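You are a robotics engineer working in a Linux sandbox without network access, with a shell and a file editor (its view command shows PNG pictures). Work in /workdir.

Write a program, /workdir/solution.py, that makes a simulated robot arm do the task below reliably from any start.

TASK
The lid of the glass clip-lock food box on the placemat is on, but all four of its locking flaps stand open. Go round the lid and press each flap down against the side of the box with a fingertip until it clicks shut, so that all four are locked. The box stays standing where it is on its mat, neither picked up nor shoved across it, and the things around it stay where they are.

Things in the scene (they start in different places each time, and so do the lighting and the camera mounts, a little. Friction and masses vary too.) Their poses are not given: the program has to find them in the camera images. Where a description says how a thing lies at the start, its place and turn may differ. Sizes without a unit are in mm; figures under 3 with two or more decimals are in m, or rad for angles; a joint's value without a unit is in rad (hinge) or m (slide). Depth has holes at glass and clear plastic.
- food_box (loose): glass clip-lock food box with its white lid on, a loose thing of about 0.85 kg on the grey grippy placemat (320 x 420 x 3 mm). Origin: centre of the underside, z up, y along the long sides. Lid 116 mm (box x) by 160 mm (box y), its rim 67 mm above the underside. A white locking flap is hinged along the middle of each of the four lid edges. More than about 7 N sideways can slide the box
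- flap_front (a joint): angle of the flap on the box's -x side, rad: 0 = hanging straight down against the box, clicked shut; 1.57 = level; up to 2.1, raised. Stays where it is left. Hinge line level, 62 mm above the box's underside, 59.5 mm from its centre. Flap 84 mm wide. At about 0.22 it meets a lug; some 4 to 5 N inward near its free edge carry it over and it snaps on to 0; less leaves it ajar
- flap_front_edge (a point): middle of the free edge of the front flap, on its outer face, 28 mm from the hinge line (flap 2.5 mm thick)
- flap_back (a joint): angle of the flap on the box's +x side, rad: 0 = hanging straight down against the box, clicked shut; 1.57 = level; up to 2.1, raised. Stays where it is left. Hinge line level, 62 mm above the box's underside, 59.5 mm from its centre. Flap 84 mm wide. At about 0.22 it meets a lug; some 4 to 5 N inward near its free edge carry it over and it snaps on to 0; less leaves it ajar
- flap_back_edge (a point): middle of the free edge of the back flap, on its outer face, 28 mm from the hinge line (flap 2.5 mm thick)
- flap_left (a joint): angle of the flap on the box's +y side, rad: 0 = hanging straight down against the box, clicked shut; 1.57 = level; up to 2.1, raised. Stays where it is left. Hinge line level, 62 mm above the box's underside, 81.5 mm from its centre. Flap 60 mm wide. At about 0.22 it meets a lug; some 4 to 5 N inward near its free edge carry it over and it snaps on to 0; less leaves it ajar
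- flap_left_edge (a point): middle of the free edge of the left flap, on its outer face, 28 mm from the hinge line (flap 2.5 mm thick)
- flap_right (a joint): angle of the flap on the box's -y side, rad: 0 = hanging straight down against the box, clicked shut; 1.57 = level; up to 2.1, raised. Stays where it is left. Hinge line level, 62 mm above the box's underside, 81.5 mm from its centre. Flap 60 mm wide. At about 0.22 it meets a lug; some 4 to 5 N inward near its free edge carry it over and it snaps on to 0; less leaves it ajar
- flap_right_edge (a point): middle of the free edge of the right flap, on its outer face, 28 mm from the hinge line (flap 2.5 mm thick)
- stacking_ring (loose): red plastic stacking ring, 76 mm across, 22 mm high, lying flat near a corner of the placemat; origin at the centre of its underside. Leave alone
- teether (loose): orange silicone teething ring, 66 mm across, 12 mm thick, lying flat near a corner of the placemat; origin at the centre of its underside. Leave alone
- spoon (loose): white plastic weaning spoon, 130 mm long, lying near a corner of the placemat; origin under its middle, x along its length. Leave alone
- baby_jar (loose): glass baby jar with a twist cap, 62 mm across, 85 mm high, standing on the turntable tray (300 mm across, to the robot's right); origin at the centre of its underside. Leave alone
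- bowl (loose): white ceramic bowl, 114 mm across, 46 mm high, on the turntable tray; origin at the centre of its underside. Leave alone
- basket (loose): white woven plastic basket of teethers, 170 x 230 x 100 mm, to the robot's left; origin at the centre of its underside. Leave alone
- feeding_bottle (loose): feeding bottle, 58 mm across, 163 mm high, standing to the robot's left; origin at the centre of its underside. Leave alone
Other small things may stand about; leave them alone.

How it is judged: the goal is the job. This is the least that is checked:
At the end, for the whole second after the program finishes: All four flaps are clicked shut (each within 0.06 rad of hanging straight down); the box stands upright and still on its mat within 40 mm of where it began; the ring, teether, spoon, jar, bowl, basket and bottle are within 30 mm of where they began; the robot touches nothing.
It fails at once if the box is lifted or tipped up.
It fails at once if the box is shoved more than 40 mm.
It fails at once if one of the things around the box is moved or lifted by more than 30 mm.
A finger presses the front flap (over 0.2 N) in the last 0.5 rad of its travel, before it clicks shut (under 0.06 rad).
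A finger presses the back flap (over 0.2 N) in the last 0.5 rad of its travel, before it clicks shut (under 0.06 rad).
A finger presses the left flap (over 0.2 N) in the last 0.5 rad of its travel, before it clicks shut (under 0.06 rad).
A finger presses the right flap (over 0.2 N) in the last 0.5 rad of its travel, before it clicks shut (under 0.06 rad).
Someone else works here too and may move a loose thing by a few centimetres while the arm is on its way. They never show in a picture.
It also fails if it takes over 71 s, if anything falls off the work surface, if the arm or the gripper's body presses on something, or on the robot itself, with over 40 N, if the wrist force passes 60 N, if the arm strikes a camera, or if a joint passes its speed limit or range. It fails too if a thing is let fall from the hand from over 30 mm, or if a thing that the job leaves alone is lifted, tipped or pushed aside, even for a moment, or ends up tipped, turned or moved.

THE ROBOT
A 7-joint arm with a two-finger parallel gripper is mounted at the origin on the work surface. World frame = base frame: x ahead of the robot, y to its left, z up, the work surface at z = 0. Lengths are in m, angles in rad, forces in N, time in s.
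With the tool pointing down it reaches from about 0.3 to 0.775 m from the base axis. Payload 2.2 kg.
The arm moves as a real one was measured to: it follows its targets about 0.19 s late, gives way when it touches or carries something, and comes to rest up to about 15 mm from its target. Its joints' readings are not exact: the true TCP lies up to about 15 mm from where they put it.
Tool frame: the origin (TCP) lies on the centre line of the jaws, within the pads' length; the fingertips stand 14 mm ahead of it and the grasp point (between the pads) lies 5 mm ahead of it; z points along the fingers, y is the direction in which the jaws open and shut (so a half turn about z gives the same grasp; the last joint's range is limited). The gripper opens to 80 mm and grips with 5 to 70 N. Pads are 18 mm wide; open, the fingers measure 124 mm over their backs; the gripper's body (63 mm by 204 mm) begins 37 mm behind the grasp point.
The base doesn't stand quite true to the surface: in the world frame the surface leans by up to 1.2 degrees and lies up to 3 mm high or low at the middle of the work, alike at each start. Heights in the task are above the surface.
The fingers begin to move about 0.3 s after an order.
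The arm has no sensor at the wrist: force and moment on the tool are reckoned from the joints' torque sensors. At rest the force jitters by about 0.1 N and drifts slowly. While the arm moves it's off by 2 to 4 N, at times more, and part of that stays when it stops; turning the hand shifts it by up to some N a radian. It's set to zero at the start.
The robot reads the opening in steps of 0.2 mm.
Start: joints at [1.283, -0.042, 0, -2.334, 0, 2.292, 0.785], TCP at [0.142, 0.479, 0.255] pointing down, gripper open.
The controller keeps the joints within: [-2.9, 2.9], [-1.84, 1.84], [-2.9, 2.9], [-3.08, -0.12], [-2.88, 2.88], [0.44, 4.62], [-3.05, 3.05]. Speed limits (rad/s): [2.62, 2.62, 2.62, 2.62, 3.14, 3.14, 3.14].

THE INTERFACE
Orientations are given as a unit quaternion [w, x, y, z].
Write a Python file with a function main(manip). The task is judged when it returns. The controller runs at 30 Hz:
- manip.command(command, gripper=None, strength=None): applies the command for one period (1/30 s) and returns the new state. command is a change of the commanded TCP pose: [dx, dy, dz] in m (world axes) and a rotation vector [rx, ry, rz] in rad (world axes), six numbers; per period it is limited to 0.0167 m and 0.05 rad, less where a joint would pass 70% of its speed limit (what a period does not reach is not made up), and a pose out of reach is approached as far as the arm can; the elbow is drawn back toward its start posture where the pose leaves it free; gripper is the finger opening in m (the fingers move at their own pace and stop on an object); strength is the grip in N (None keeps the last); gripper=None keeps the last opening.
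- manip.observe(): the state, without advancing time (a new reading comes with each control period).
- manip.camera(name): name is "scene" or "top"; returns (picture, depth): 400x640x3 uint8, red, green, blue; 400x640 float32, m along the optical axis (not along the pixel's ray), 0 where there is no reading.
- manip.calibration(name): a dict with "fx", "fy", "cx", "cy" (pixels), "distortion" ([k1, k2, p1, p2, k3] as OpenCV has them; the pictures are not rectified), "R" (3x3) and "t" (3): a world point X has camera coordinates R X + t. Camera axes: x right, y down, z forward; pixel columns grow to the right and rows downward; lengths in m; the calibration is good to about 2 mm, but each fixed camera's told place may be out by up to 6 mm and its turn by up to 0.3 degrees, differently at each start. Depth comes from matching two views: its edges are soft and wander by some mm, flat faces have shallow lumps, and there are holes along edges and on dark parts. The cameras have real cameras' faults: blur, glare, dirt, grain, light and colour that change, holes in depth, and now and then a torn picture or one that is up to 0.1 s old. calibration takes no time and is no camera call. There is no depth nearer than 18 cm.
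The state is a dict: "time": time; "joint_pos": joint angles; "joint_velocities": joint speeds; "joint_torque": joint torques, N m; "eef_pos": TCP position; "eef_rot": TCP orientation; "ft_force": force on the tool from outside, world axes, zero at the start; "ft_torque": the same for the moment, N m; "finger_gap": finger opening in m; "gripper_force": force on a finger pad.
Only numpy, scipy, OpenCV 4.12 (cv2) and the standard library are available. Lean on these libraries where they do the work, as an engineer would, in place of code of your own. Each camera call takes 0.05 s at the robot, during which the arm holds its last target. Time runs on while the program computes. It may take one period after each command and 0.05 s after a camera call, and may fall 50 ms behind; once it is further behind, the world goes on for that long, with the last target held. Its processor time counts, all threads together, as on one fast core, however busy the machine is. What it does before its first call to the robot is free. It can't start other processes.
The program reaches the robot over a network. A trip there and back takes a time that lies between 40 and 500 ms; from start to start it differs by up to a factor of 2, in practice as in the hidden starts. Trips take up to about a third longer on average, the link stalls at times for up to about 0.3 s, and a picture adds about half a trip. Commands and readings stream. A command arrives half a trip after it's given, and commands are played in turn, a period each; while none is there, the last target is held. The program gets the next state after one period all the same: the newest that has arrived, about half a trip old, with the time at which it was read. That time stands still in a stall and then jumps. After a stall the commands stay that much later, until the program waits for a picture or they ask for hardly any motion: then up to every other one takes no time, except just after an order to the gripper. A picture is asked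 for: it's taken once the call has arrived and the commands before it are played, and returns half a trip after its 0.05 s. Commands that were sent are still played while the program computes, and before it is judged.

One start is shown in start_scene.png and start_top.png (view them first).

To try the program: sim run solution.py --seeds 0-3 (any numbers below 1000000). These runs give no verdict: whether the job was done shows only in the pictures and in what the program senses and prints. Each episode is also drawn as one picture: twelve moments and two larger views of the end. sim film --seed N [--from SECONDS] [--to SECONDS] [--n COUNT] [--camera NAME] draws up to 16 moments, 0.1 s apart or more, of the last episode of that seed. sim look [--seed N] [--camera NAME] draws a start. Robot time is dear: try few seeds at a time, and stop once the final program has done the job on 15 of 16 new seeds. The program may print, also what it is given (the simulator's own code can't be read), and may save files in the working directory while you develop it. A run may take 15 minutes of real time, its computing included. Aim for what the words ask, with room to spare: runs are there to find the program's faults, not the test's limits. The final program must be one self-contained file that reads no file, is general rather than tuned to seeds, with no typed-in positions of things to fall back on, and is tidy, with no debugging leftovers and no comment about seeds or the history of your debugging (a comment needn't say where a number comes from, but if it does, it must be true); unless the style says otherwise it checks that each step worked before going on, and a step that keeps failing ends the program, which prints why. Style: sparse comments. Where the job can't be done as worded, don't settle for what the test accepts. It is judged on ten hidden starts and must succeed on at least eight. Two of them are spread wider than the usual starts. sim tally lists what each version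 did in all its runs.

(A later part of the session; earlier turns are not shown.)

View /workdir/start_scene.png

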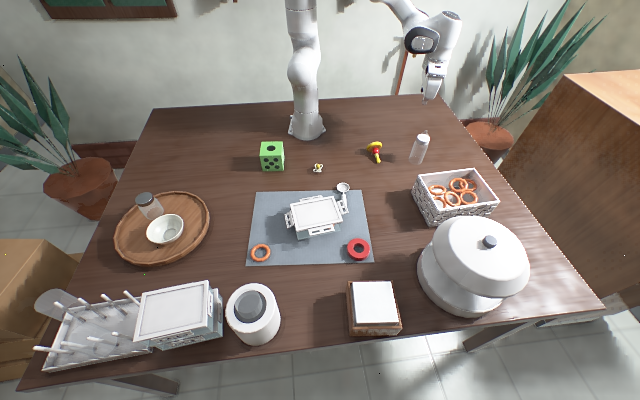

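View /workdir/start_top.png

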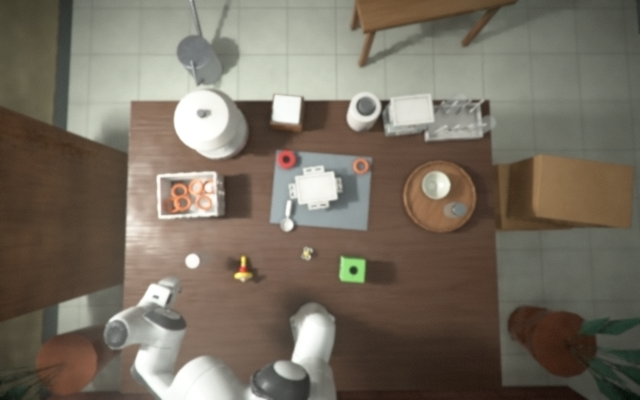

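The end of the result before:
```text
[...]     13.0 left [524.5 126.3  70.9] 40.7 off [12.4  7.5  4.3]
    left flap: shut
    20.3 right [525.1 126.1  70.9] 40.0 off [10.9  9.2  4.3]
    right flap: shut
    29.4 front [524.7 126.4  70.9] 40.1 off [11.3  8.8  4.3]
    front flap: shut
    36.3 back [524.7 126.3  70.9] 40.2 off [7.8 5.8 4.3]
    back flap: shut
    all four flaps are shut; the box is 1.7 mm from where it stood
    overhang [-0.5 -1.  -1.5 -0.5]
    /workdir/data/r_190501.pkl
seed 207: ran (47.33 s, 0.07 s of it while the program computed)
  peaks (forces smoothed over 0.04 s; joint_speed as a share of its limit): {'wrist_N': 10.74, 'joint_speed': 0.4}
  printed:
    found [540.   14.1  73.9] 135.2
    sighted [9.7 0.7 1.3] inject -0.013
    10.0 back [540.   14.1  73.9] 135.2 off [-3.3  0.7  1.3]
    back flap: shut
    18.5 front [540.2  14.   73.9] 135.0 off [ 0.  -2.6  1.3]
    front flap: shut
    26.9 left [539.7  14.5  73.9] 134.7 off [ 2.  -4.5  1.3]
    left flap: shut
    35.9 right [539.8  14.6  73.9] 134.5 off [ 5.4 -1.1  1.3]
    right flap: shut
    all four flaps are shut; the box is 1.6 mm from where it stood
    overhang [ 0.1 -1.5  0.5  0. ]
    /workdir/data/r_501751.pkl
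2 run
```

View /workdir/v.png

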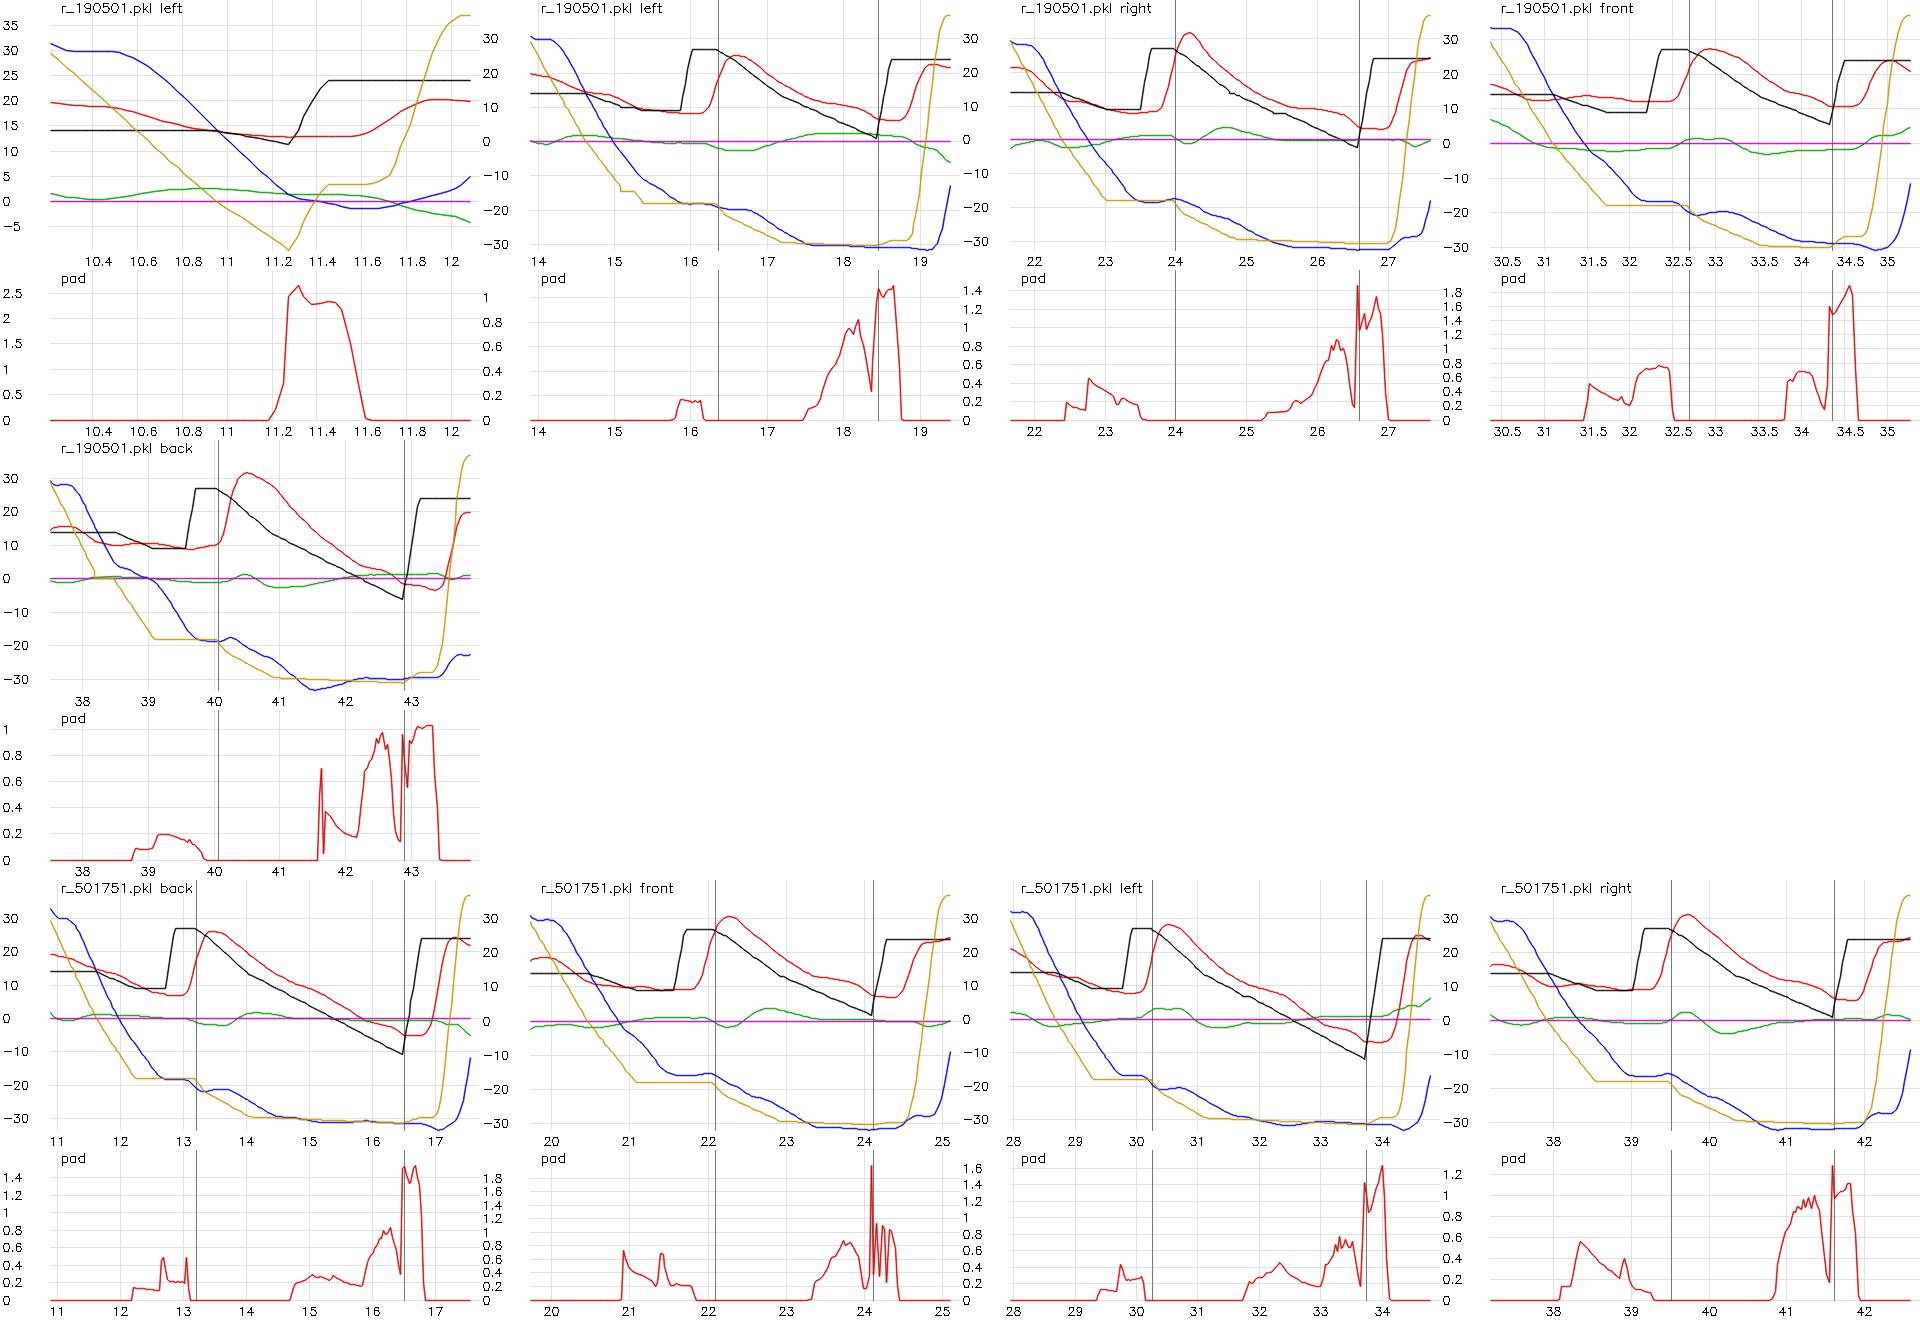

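```bash
cd /workdir; md5sum solution.py; sim run solution.py --seeds 300-307 > f2.txt; grep -vE "flap: shut|printed" f2.txt
```

```text
ac1231b8bf70dd5ba17a2b2e55c745c1  solution.py
seed 300: ran (44.77 s, 0.14 s of it while the program computed)
  peaks (forces smoothed over 0.04 s; joint_speed as a share of its limit): {'wrist_N': 10.14, 'joint_speed': 0.44}
    all four flaps are shut; the box is 1.2 mm from where it stood
seed 301: ran (45.7 s, 0.16 s of it while the program computed)
  peaks (forces smoothed over 0.04 s; joint_speed as a share of its limit): {'wrist_N': 10.36, 'joint_speed': 0.43}
    all four flaps are shut; the box is 0.2 mm from where it stood
seed 302: ran (45.11 s, 0.18 s of it while the program computed)
  peaks (forces smoothed over 0.04 s; joint_speed as a share of its limit): {'wrist_N': 10.2, 'joint_speed': 0.42}
    all four flaps are shut; the box is 0.7 mm from where it stood
seed 303: ran (45.34 s, 0.17 s of it while the program computed)
  peaks (forces smoothed over 0.04 s; joint_speed as a share of its limit): {'wrist_N': 10.83, 'joint_speed': 0.41}
    all four flaps are shut; the box is 0.2 mm from where it stood
seed 304: ran (45.08 s, 0.06 s of it while the program computed)
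  peaks (forces smoothed over 0.04 s; joint_speed as a share of its limit): {'wrist_N': 12.07, 'joint_speed': 0.4}
    all four flaps are shut; the box is 0.7 mm from where it stood
seed 305: ran (44.98 s, 0.32 s of it while the program computed)
  peaks (forces smoothed over 0.04 s; joint_speed as a share of its limit): {'wrist_N': 8.23, 'joint_speed': 0.48}
    all four flaps are shut; the box is 2.2 mm from where it stood
seed 306: ran (45.29 s, 0.24 s of it while the program computed)
  peaks (forces smoothed over 0.04 s; joint_speed as a share of its limit): {'wrist_N': 11.66, 'joint_speed': 0.39}
    all four flaps are shut; the box is 1.1 mm from where it stood
seed 307: ran (45.9 s, 0.24 s of it while the program computed)
  peaks (forces smoothed over 0.04 s; joint_speed as a share of its limit): {'wrist_N': 10.5, 'joint_speed': 0.39}
    all four flaps are shut; the box is 0.4 mm from where it stood
seed 300 drawn, picture: /workdir/pics/film_49_300.png
seed 301 drawn, picture: /workdir/pics/film_49_301.png
seed 302 drawn, picture: /workdir/pics/film_49_302.png
seed 303 drawn, picture: /workdir/pics/film_49_303.png
seed 304 drawn, picture: /workdir/pics/film_49_304.png
seed 305 drawn, picture: /workdir/pics/film_49_305.png
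seed 306 drawn, picture: /workdir/pics/film_49_306.png
seed 307 drawn, picture: /workdir/pics/film_49_307.png
8 run
```

```bash
cd /workdir; sim run solution.py --seeds 308-315 > f3.txt; grep -vE "flap: shut|printed|drawn" f3.txt; python3 - <<'E'
import cv2,numpy as np,re
F=re.findall(r'/workdir/pics/\S+png',open('f2.txt').read()+open('f3.txt').read())
T=[];S=[]
for f in F:
    I=cv2.imread(f); T.append(cv2.resize(I[815:975,180:390],None,fx=2.2,fy=2.2,interpolation=cv2.INTER_CUBIC)); S.append(cv2.resize(I[850:1000,800:1010],None,fx=2.2,fy=2.2,interpolation=cv2.INTER_CUBIC))
for n,A in (('v',T),('w',S)): cv2.imwrite(n+'.png',np.vstack([np.hstack(A[k:k+4]) for k in range(0,16,4)]))
E
```

View /workdir/v.png

View /workdir/w.png

```text
seed 308: ran (43.96 s, 0.17 s of it while the program computed)
  peaks (forces smoothed over 0.04 s; joint_speed as a share of its limit): {'wrist_N': 11.78, 'joint_speed': 0.45}
    all four flaps are shut; the box is 0.5 mm from where it stood
seed 309: ran (45.39 s, 0.16 s of it while the program computed)
  peaks (forces smoothed over 0.04 s; joint_speed as a share of its limit): {'wrist_N': 8.03, 'joint_speed': 0.41}
    all four flaps are shut; the box is 0.8 mm from where it stood
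seed 310: ran (46.33 s, 0.22 s of it while the program computed)
  peaks (forces smoothed over 0.04 s; joint_speed as a share of its limit): {'wrist_N': 10.71, 'joint_speed': 0.46}
    all four flaps are shut; the box is 0.5 mm from where it stood
seed 311: ran (45.13 s, 0.11 s of it while the program computed)
  peaks (forces smoothed over 0.04 s; joint_speed as a share of its limit): {'wrist_N': 7.89, 'joint_speed': 0.38}
    all four flaps are shut; the box is 0.7 mm from where it stood
seed 312: ran (45.31 s, 0.07 s of it while the program computed)
  peaks (forces smoothed over 0.04 s; joint_speed as a share of its limit): {'wrist_N': 11.73, 'joint_speed': 0.4}
    all four flaps are shut; the box is 0.5 mm from where it stood
seed 313: ran (44.93 s, 0.18 s of it while the program computed)
  peaks (forces smoothed over 0.04 s; joint_speed as a share of its limit): {'wrist_N': 9.26, 'joint_speed': 0.46}
    all four flaps are shut; the box is 0.6 mm from where it stood
seed 314: ran (44.45 s, 0.11 s of it while the program computed)
  peaks (forces smoothed over 0.04 s; joint_speed as a share of its limit): {'wrist_N': 10.25, 'joint_speed': 0.46}
    all four flaps are shut; the box is 0.7 mm from where it stood
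seed 315: ran (44.7 s, 0.15 s of it while the program computed)
  peaks (forces smoothed over 0.04 s; joint_speed as a share of its limit): {'wrist_N': 9.69, 'joint_speed': 0.37}
    all four flaps are shut; the box is 1.3 mm from where it stood
8 run
```

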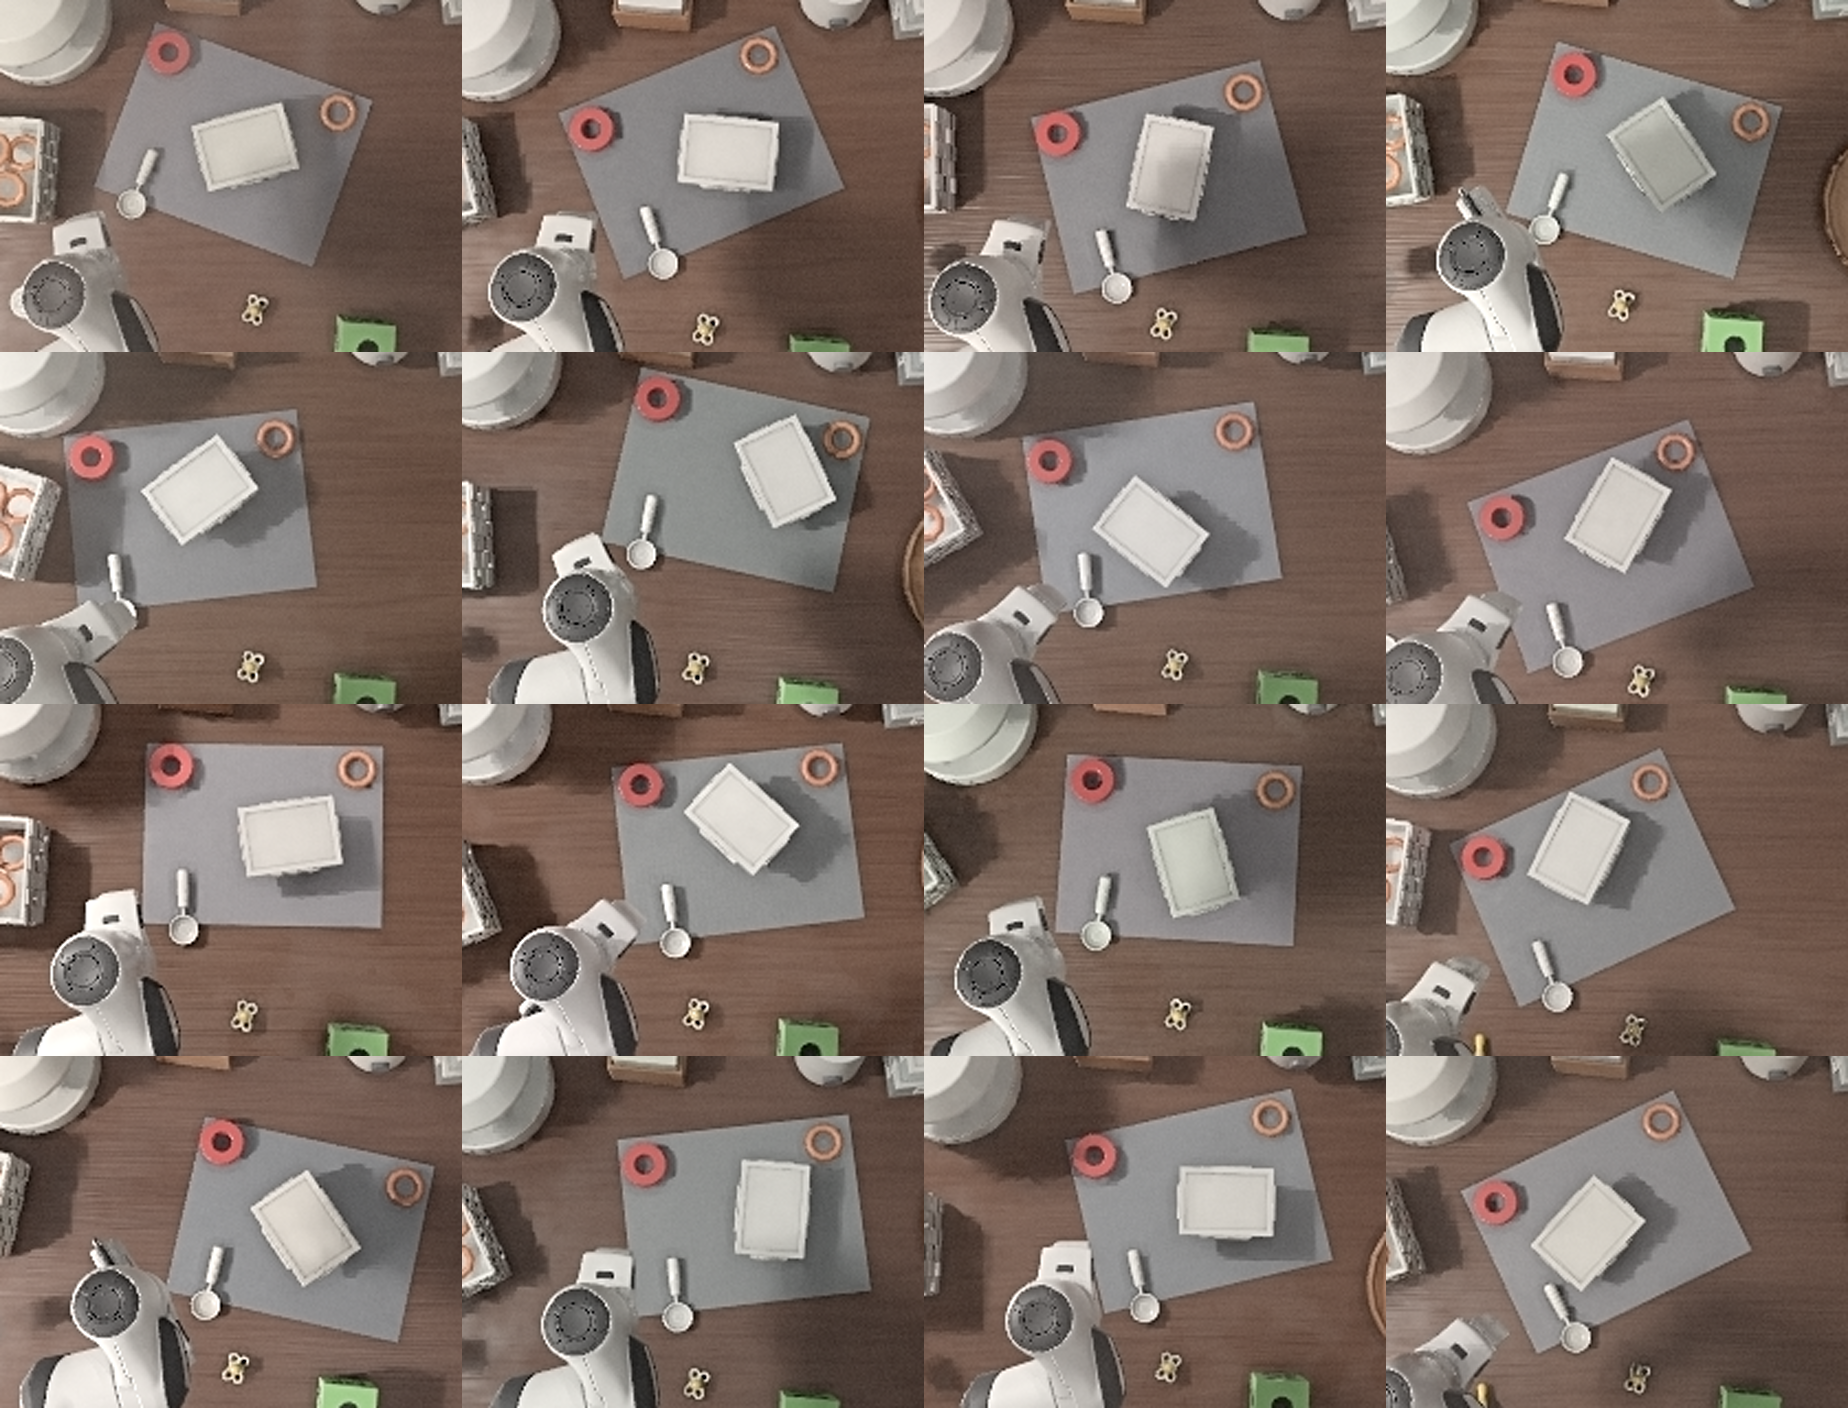

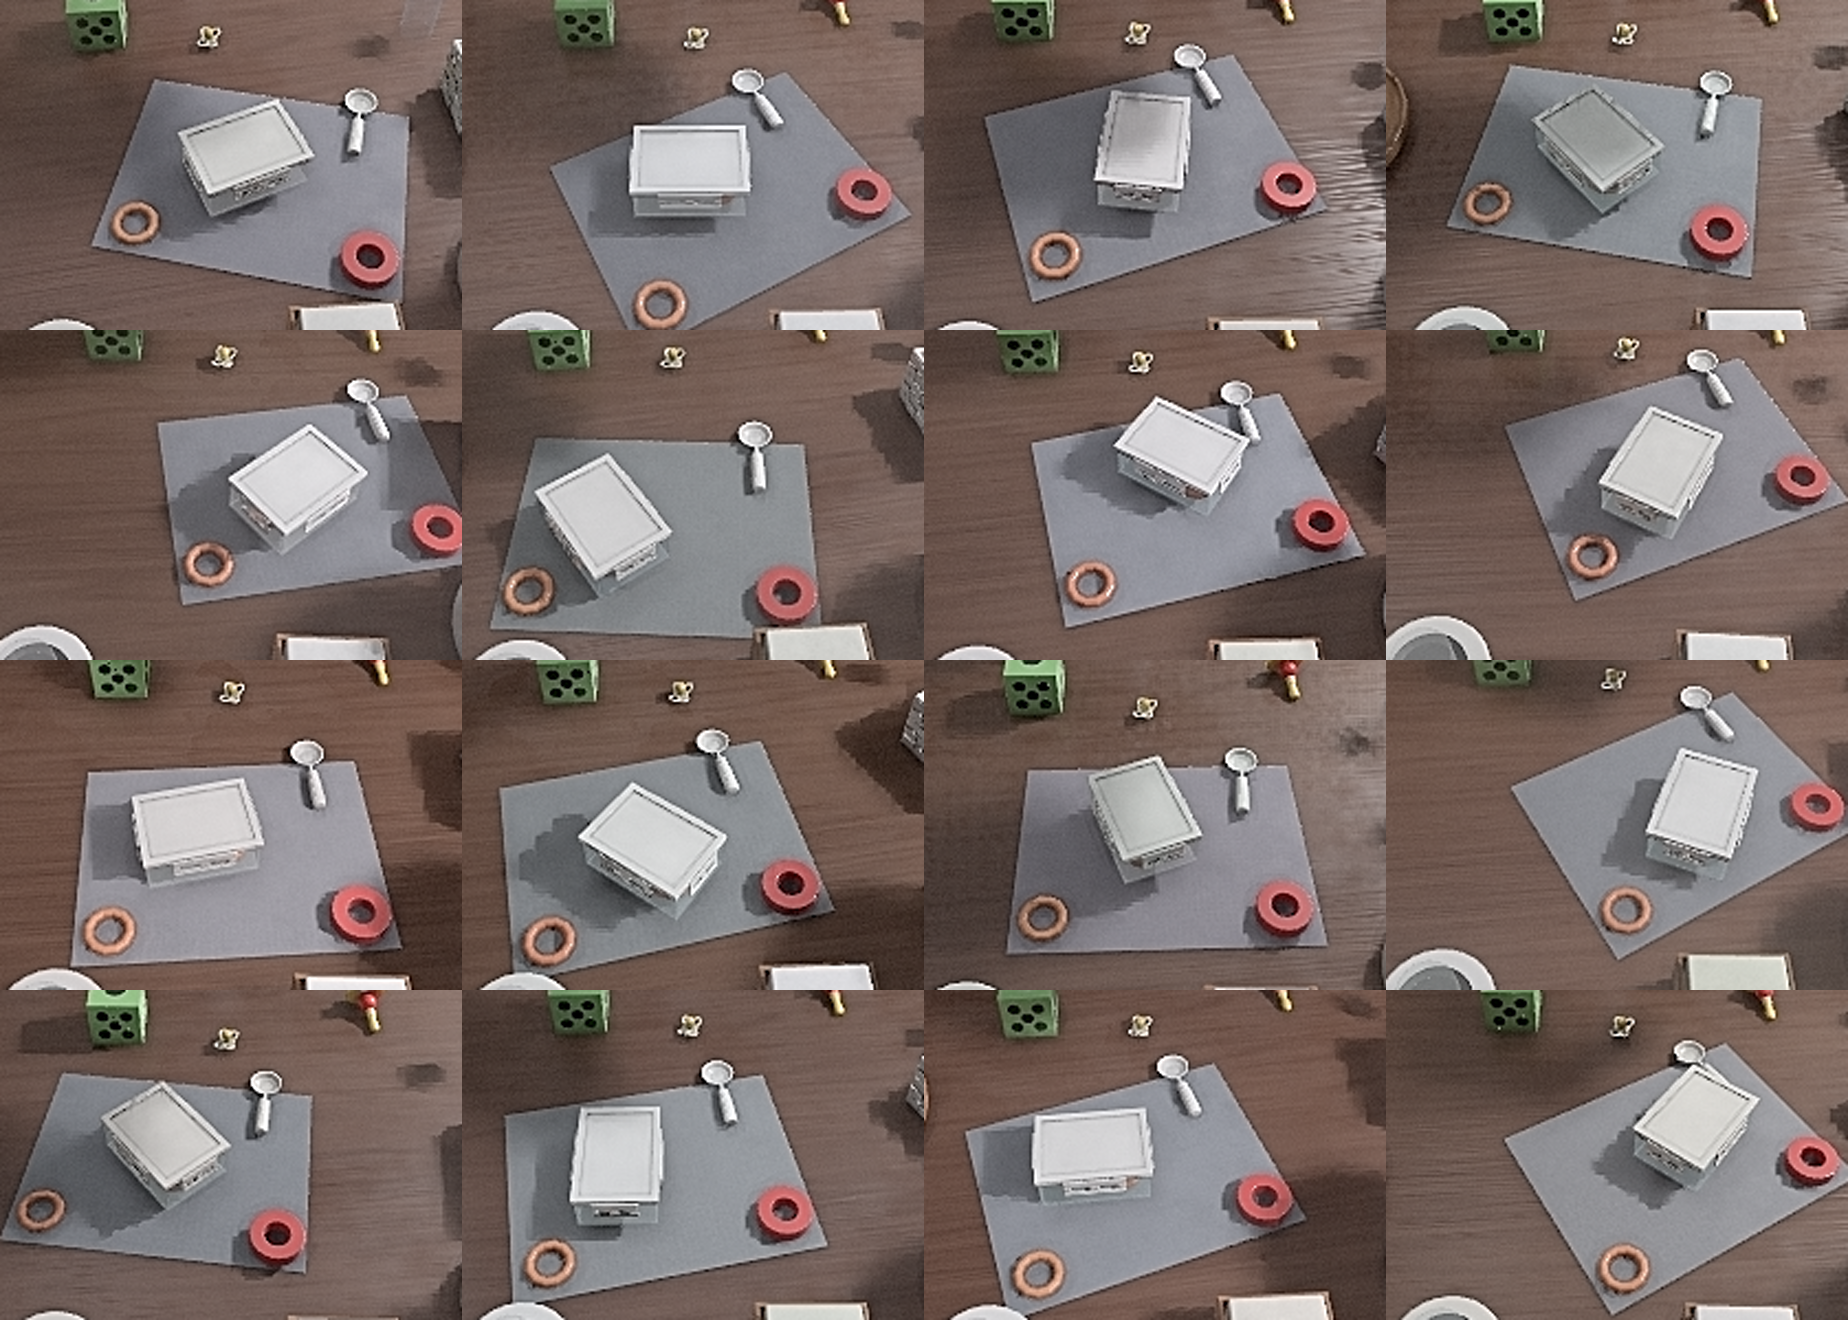

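```bash
cd /workdir; md5sum solution.py; grep -c "flap: shut" f2.txt f3.txt; sim tally | tail -25; sed -n '1,55p' solution.py; tail -45 solution.py; grep -n "#" solution.py
```

```text
ac1231b8bf70dd5ba17a2b2e55c745c1  solution.py
f2.txt:32
f3.txt:32
versions 1-3: 6 runs
version 4, e3.py: 1 runs, on seeds 0; peak wrist force 12 N, highest fall 0 mm, largest shift of a thing to be left alone 4 mm
version 5, e4.py: 1 runs, on seeds 1; peak wrist force 2 N, highest fall 0 mm, largest shift of a thing to be left alone 0 mm
version 6, dbg.py: 3 runs, on seeds 1-3; peak wrist force 11 N, highest fall 0 mm, largest shift of a thing to be left alone 11 mm
version 7, dbg.py: 3 runs, on seeds 1-3; peak wrist force 11 N, highest fall 0 mm, largest shift of a thing to be left alone 1 mm
version 8, dbg.py: 4 runs, on seeds 10-13; peak wrist force 12 N, highest fall 0 mm, largest shift of a thing to be left alone 5 mm
version 9, inj.py: 2 runs, on seeds 0,3; peak wrist force 12 N, highest fall 0 mm, largest shift of a thing to be left alone 1 mm
version 10, far.py: 1 runs, on seeds 0; peak wrist force 3 N, highest fall 0 mm, largest shift of a thing to be left alone 0 mm
version 11, dbg.py: 8 runs, on seeds 100-107; peak wrist force 12 N, highest fall 0 mm, largest shift of a thing to be left alone 6 mm
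version 12, solution.py: 8 runs, on seeds 200-207; peak wrist force 13 N, highest fall 0 mm, largest shift of a thing to be left alone 2 mm
version 13, dbg.py: 2 runs, on seeds 200,207; peak wrist force 11 N, highest fall 0 mm, largest shift of a thing to be left alone 1 mm
version 14, inj.py: 2 runs, on seeds 200,207; peak wrist force 11 N, highest fall 0 mm, largest shift of a thing to be left alone 2 mm
version 15, solution.py as it stands: 16 runs, on seeds 300-315; peak wrist force 12 N, highest fall 0 mm, largest shift of a thing to be left alone 2 mm
"""Press the four locking flaps of a clip-lock food box shut with the closed fingertips."""
from collections import deque, namedtuple
from itertools import chain

import cv2
import numpy as np
from scipy.ndimage import map_coordinates
from scipy.optimize import least_squares
from scipy.signal import find_peaks
from scipy.spatial.transform import Rotation

DT = 1 / 30
UP = np.array([0.0, 0.0, 1.0])
LAST_PRESS_START = 59.0
LAST_CHECK_START = 64.0
TRAVEL_HEIGHT = 0.235

LID_HALF = np.array([0.058, 0.080])
RIM_HEIGHT = 0.067
LID_RECESS = 0.003
LID_SKIRT = 0.006
HINGE_DROP = 0.005
FLAP_LENGTH = 0.028
SHUT_GAP = 0.003  # hinge line to a finger that rests against a shut flap
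TIP_AHEAD = 0.014
TIP_HALF = 0.009
HOVER = 0.032  # above the hinge line, clear of a raised flap

Flap = namedtuple("Flap", "name bearing hinge half_width")
FLAPS = [Flap("back", 0.0, 0.0595, 0.042), Flap("left", np.pi / 2, 0.0815, 0.030),
         Flap("front", np.pi, 0.0595, 0.042), Flap("right", -np.pi / 2, 0.0815, 0.030)]
Lid = namedtuple("Lid", "centre yaw")  # centre lies in the plane of the rim


class Failure(Exception):
    pass


class Miss(Exception):
    """A press that went wrong, and how much further out the next should aim."""

    def __init__(self, reason, further_out):
        super().__init__(reason)
        self.further_out = further_out


def heading(angle):
    return np.array([np.cos(angle), np.sin(angle), 0.0])


def turn(angle):
    return np.column_stack([heading(angle), heading(angle + np.pi / 2), UP])


def same_place(a, b, tolerance):
        self.arm.move(np.array([x, y, TRAVEL_HEIGHT]), speed=0.35)
        self.arm.move(0.42 * heading(np.arctan2(y, x) + 0.5) + TRAVEL_HEIGHT * UP, speed=0.35)
        self.arm.hold(0.3)
        overhangs = []
        for _ in range(3):
            shot = self.shoot(self.top)
            _, lid = shot.match_lid(self.lid.centre, [self.lid.yaw], 0.03)
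            lid, quality = shot.fit_lid(lid)
            if quality > 0.6:
                overhangs.append([shot.overhang(lid, flap) for flap in FLAPS])
        if not overhangs:
            print("the top camera cannot make out the lid; relying on the clicks")
            return []
        return [flap for flap, extra in zip(FLAPS, np.median(overhangs, axis=0)) if extra > 0.004]

    def run(self):
        self.find_box()
        sight = self.scene.origin - self.lid.centre
        self.facing = np.arctan2(sight[1], sight[0])
        above = (self.lid.centre - 0.03 * heading(self.facing)) * [1, 1, 0] + TRAVEL_HEIGHT * UP
        self.arm.move(above, self.facing, speed=0.33)
        self.look()
        self.calibrate()
        start = self.lid
        first = int(np.argmin([np.cos(self.lid.yaw + flap.bearing - self.facing) for flap in FLAPS]))
        for step in (0, 2, 1, 3):
            self.shut(FLAPS[(first + step) % 4])
        standing = self.open_flaps()
        if standing:
            self.arm.move(self.lid.centre * [1, 1, 0] + TRAVEL_HEIGHT * UP, speed=0.35)
            for flap in standing:
                print(f"{flap.name} flap: still stands out")
                self.shut(flap, may_be_folded=True)
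            if self.open_flaps():
                raise Failure("a flap still seems to stand out after a second press")
        lid, _ = self.shoot(self.scene).track_lid(self.lid)
        shift = 1000 * np.linalg.norm(lid.centre - start.centre)
        print(f"all four flaps are shut; the box is {shift:.1f} mm from where it stood")


def main(manip):
    try:
        Job(manip).run()
    except Failure as failure:
        print(f"stopped: {failure}")
24:SHUT_GAP = 0.003  # hinge line to a finger that rests against a shut flap
27:HOVER = 0.032  # above the hinge line, clear of a raised flap
32:Lid = namedtuple("Lid", "centre yaw")  # centre lies in the plane of the rim
152:            # On the near side the edge seen may be anywhere down the skirt, so it counts for less.
156:            # Unknowns: x, y, yaw, and how far blur swells the outline.
189:        # The whole dark patch is matched, as side light can put a false edge across its middle.
197:        bleed = 0.4  # pixels by which the bright lid eats into the pads
243:        # Only the distance from the recent path is corrected, as the delay along it varies.
264:            # Of the equivalent half turns, prefer a near one that keeps the last joint mid-range.
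293:        self.lid = None  # as the scene camera sees it
294:        self.facing = 0.0  # bearing from the box to the scene camera
295:        self.offset = np.zeros(3)  # from the scene camera's coordinates to the arm's
379:            # Fold the flap with the tip, stopping short of the lip on its free edge, which would
380:            # catch it. Then step round the lip and follow its arc in: a level push would jam.
392:        # Sliding up the flap while pressing on it could tip the box, so back off level first.
422:            # The lug yields steadily, so a dead stop at the side of the box means shut already.
```

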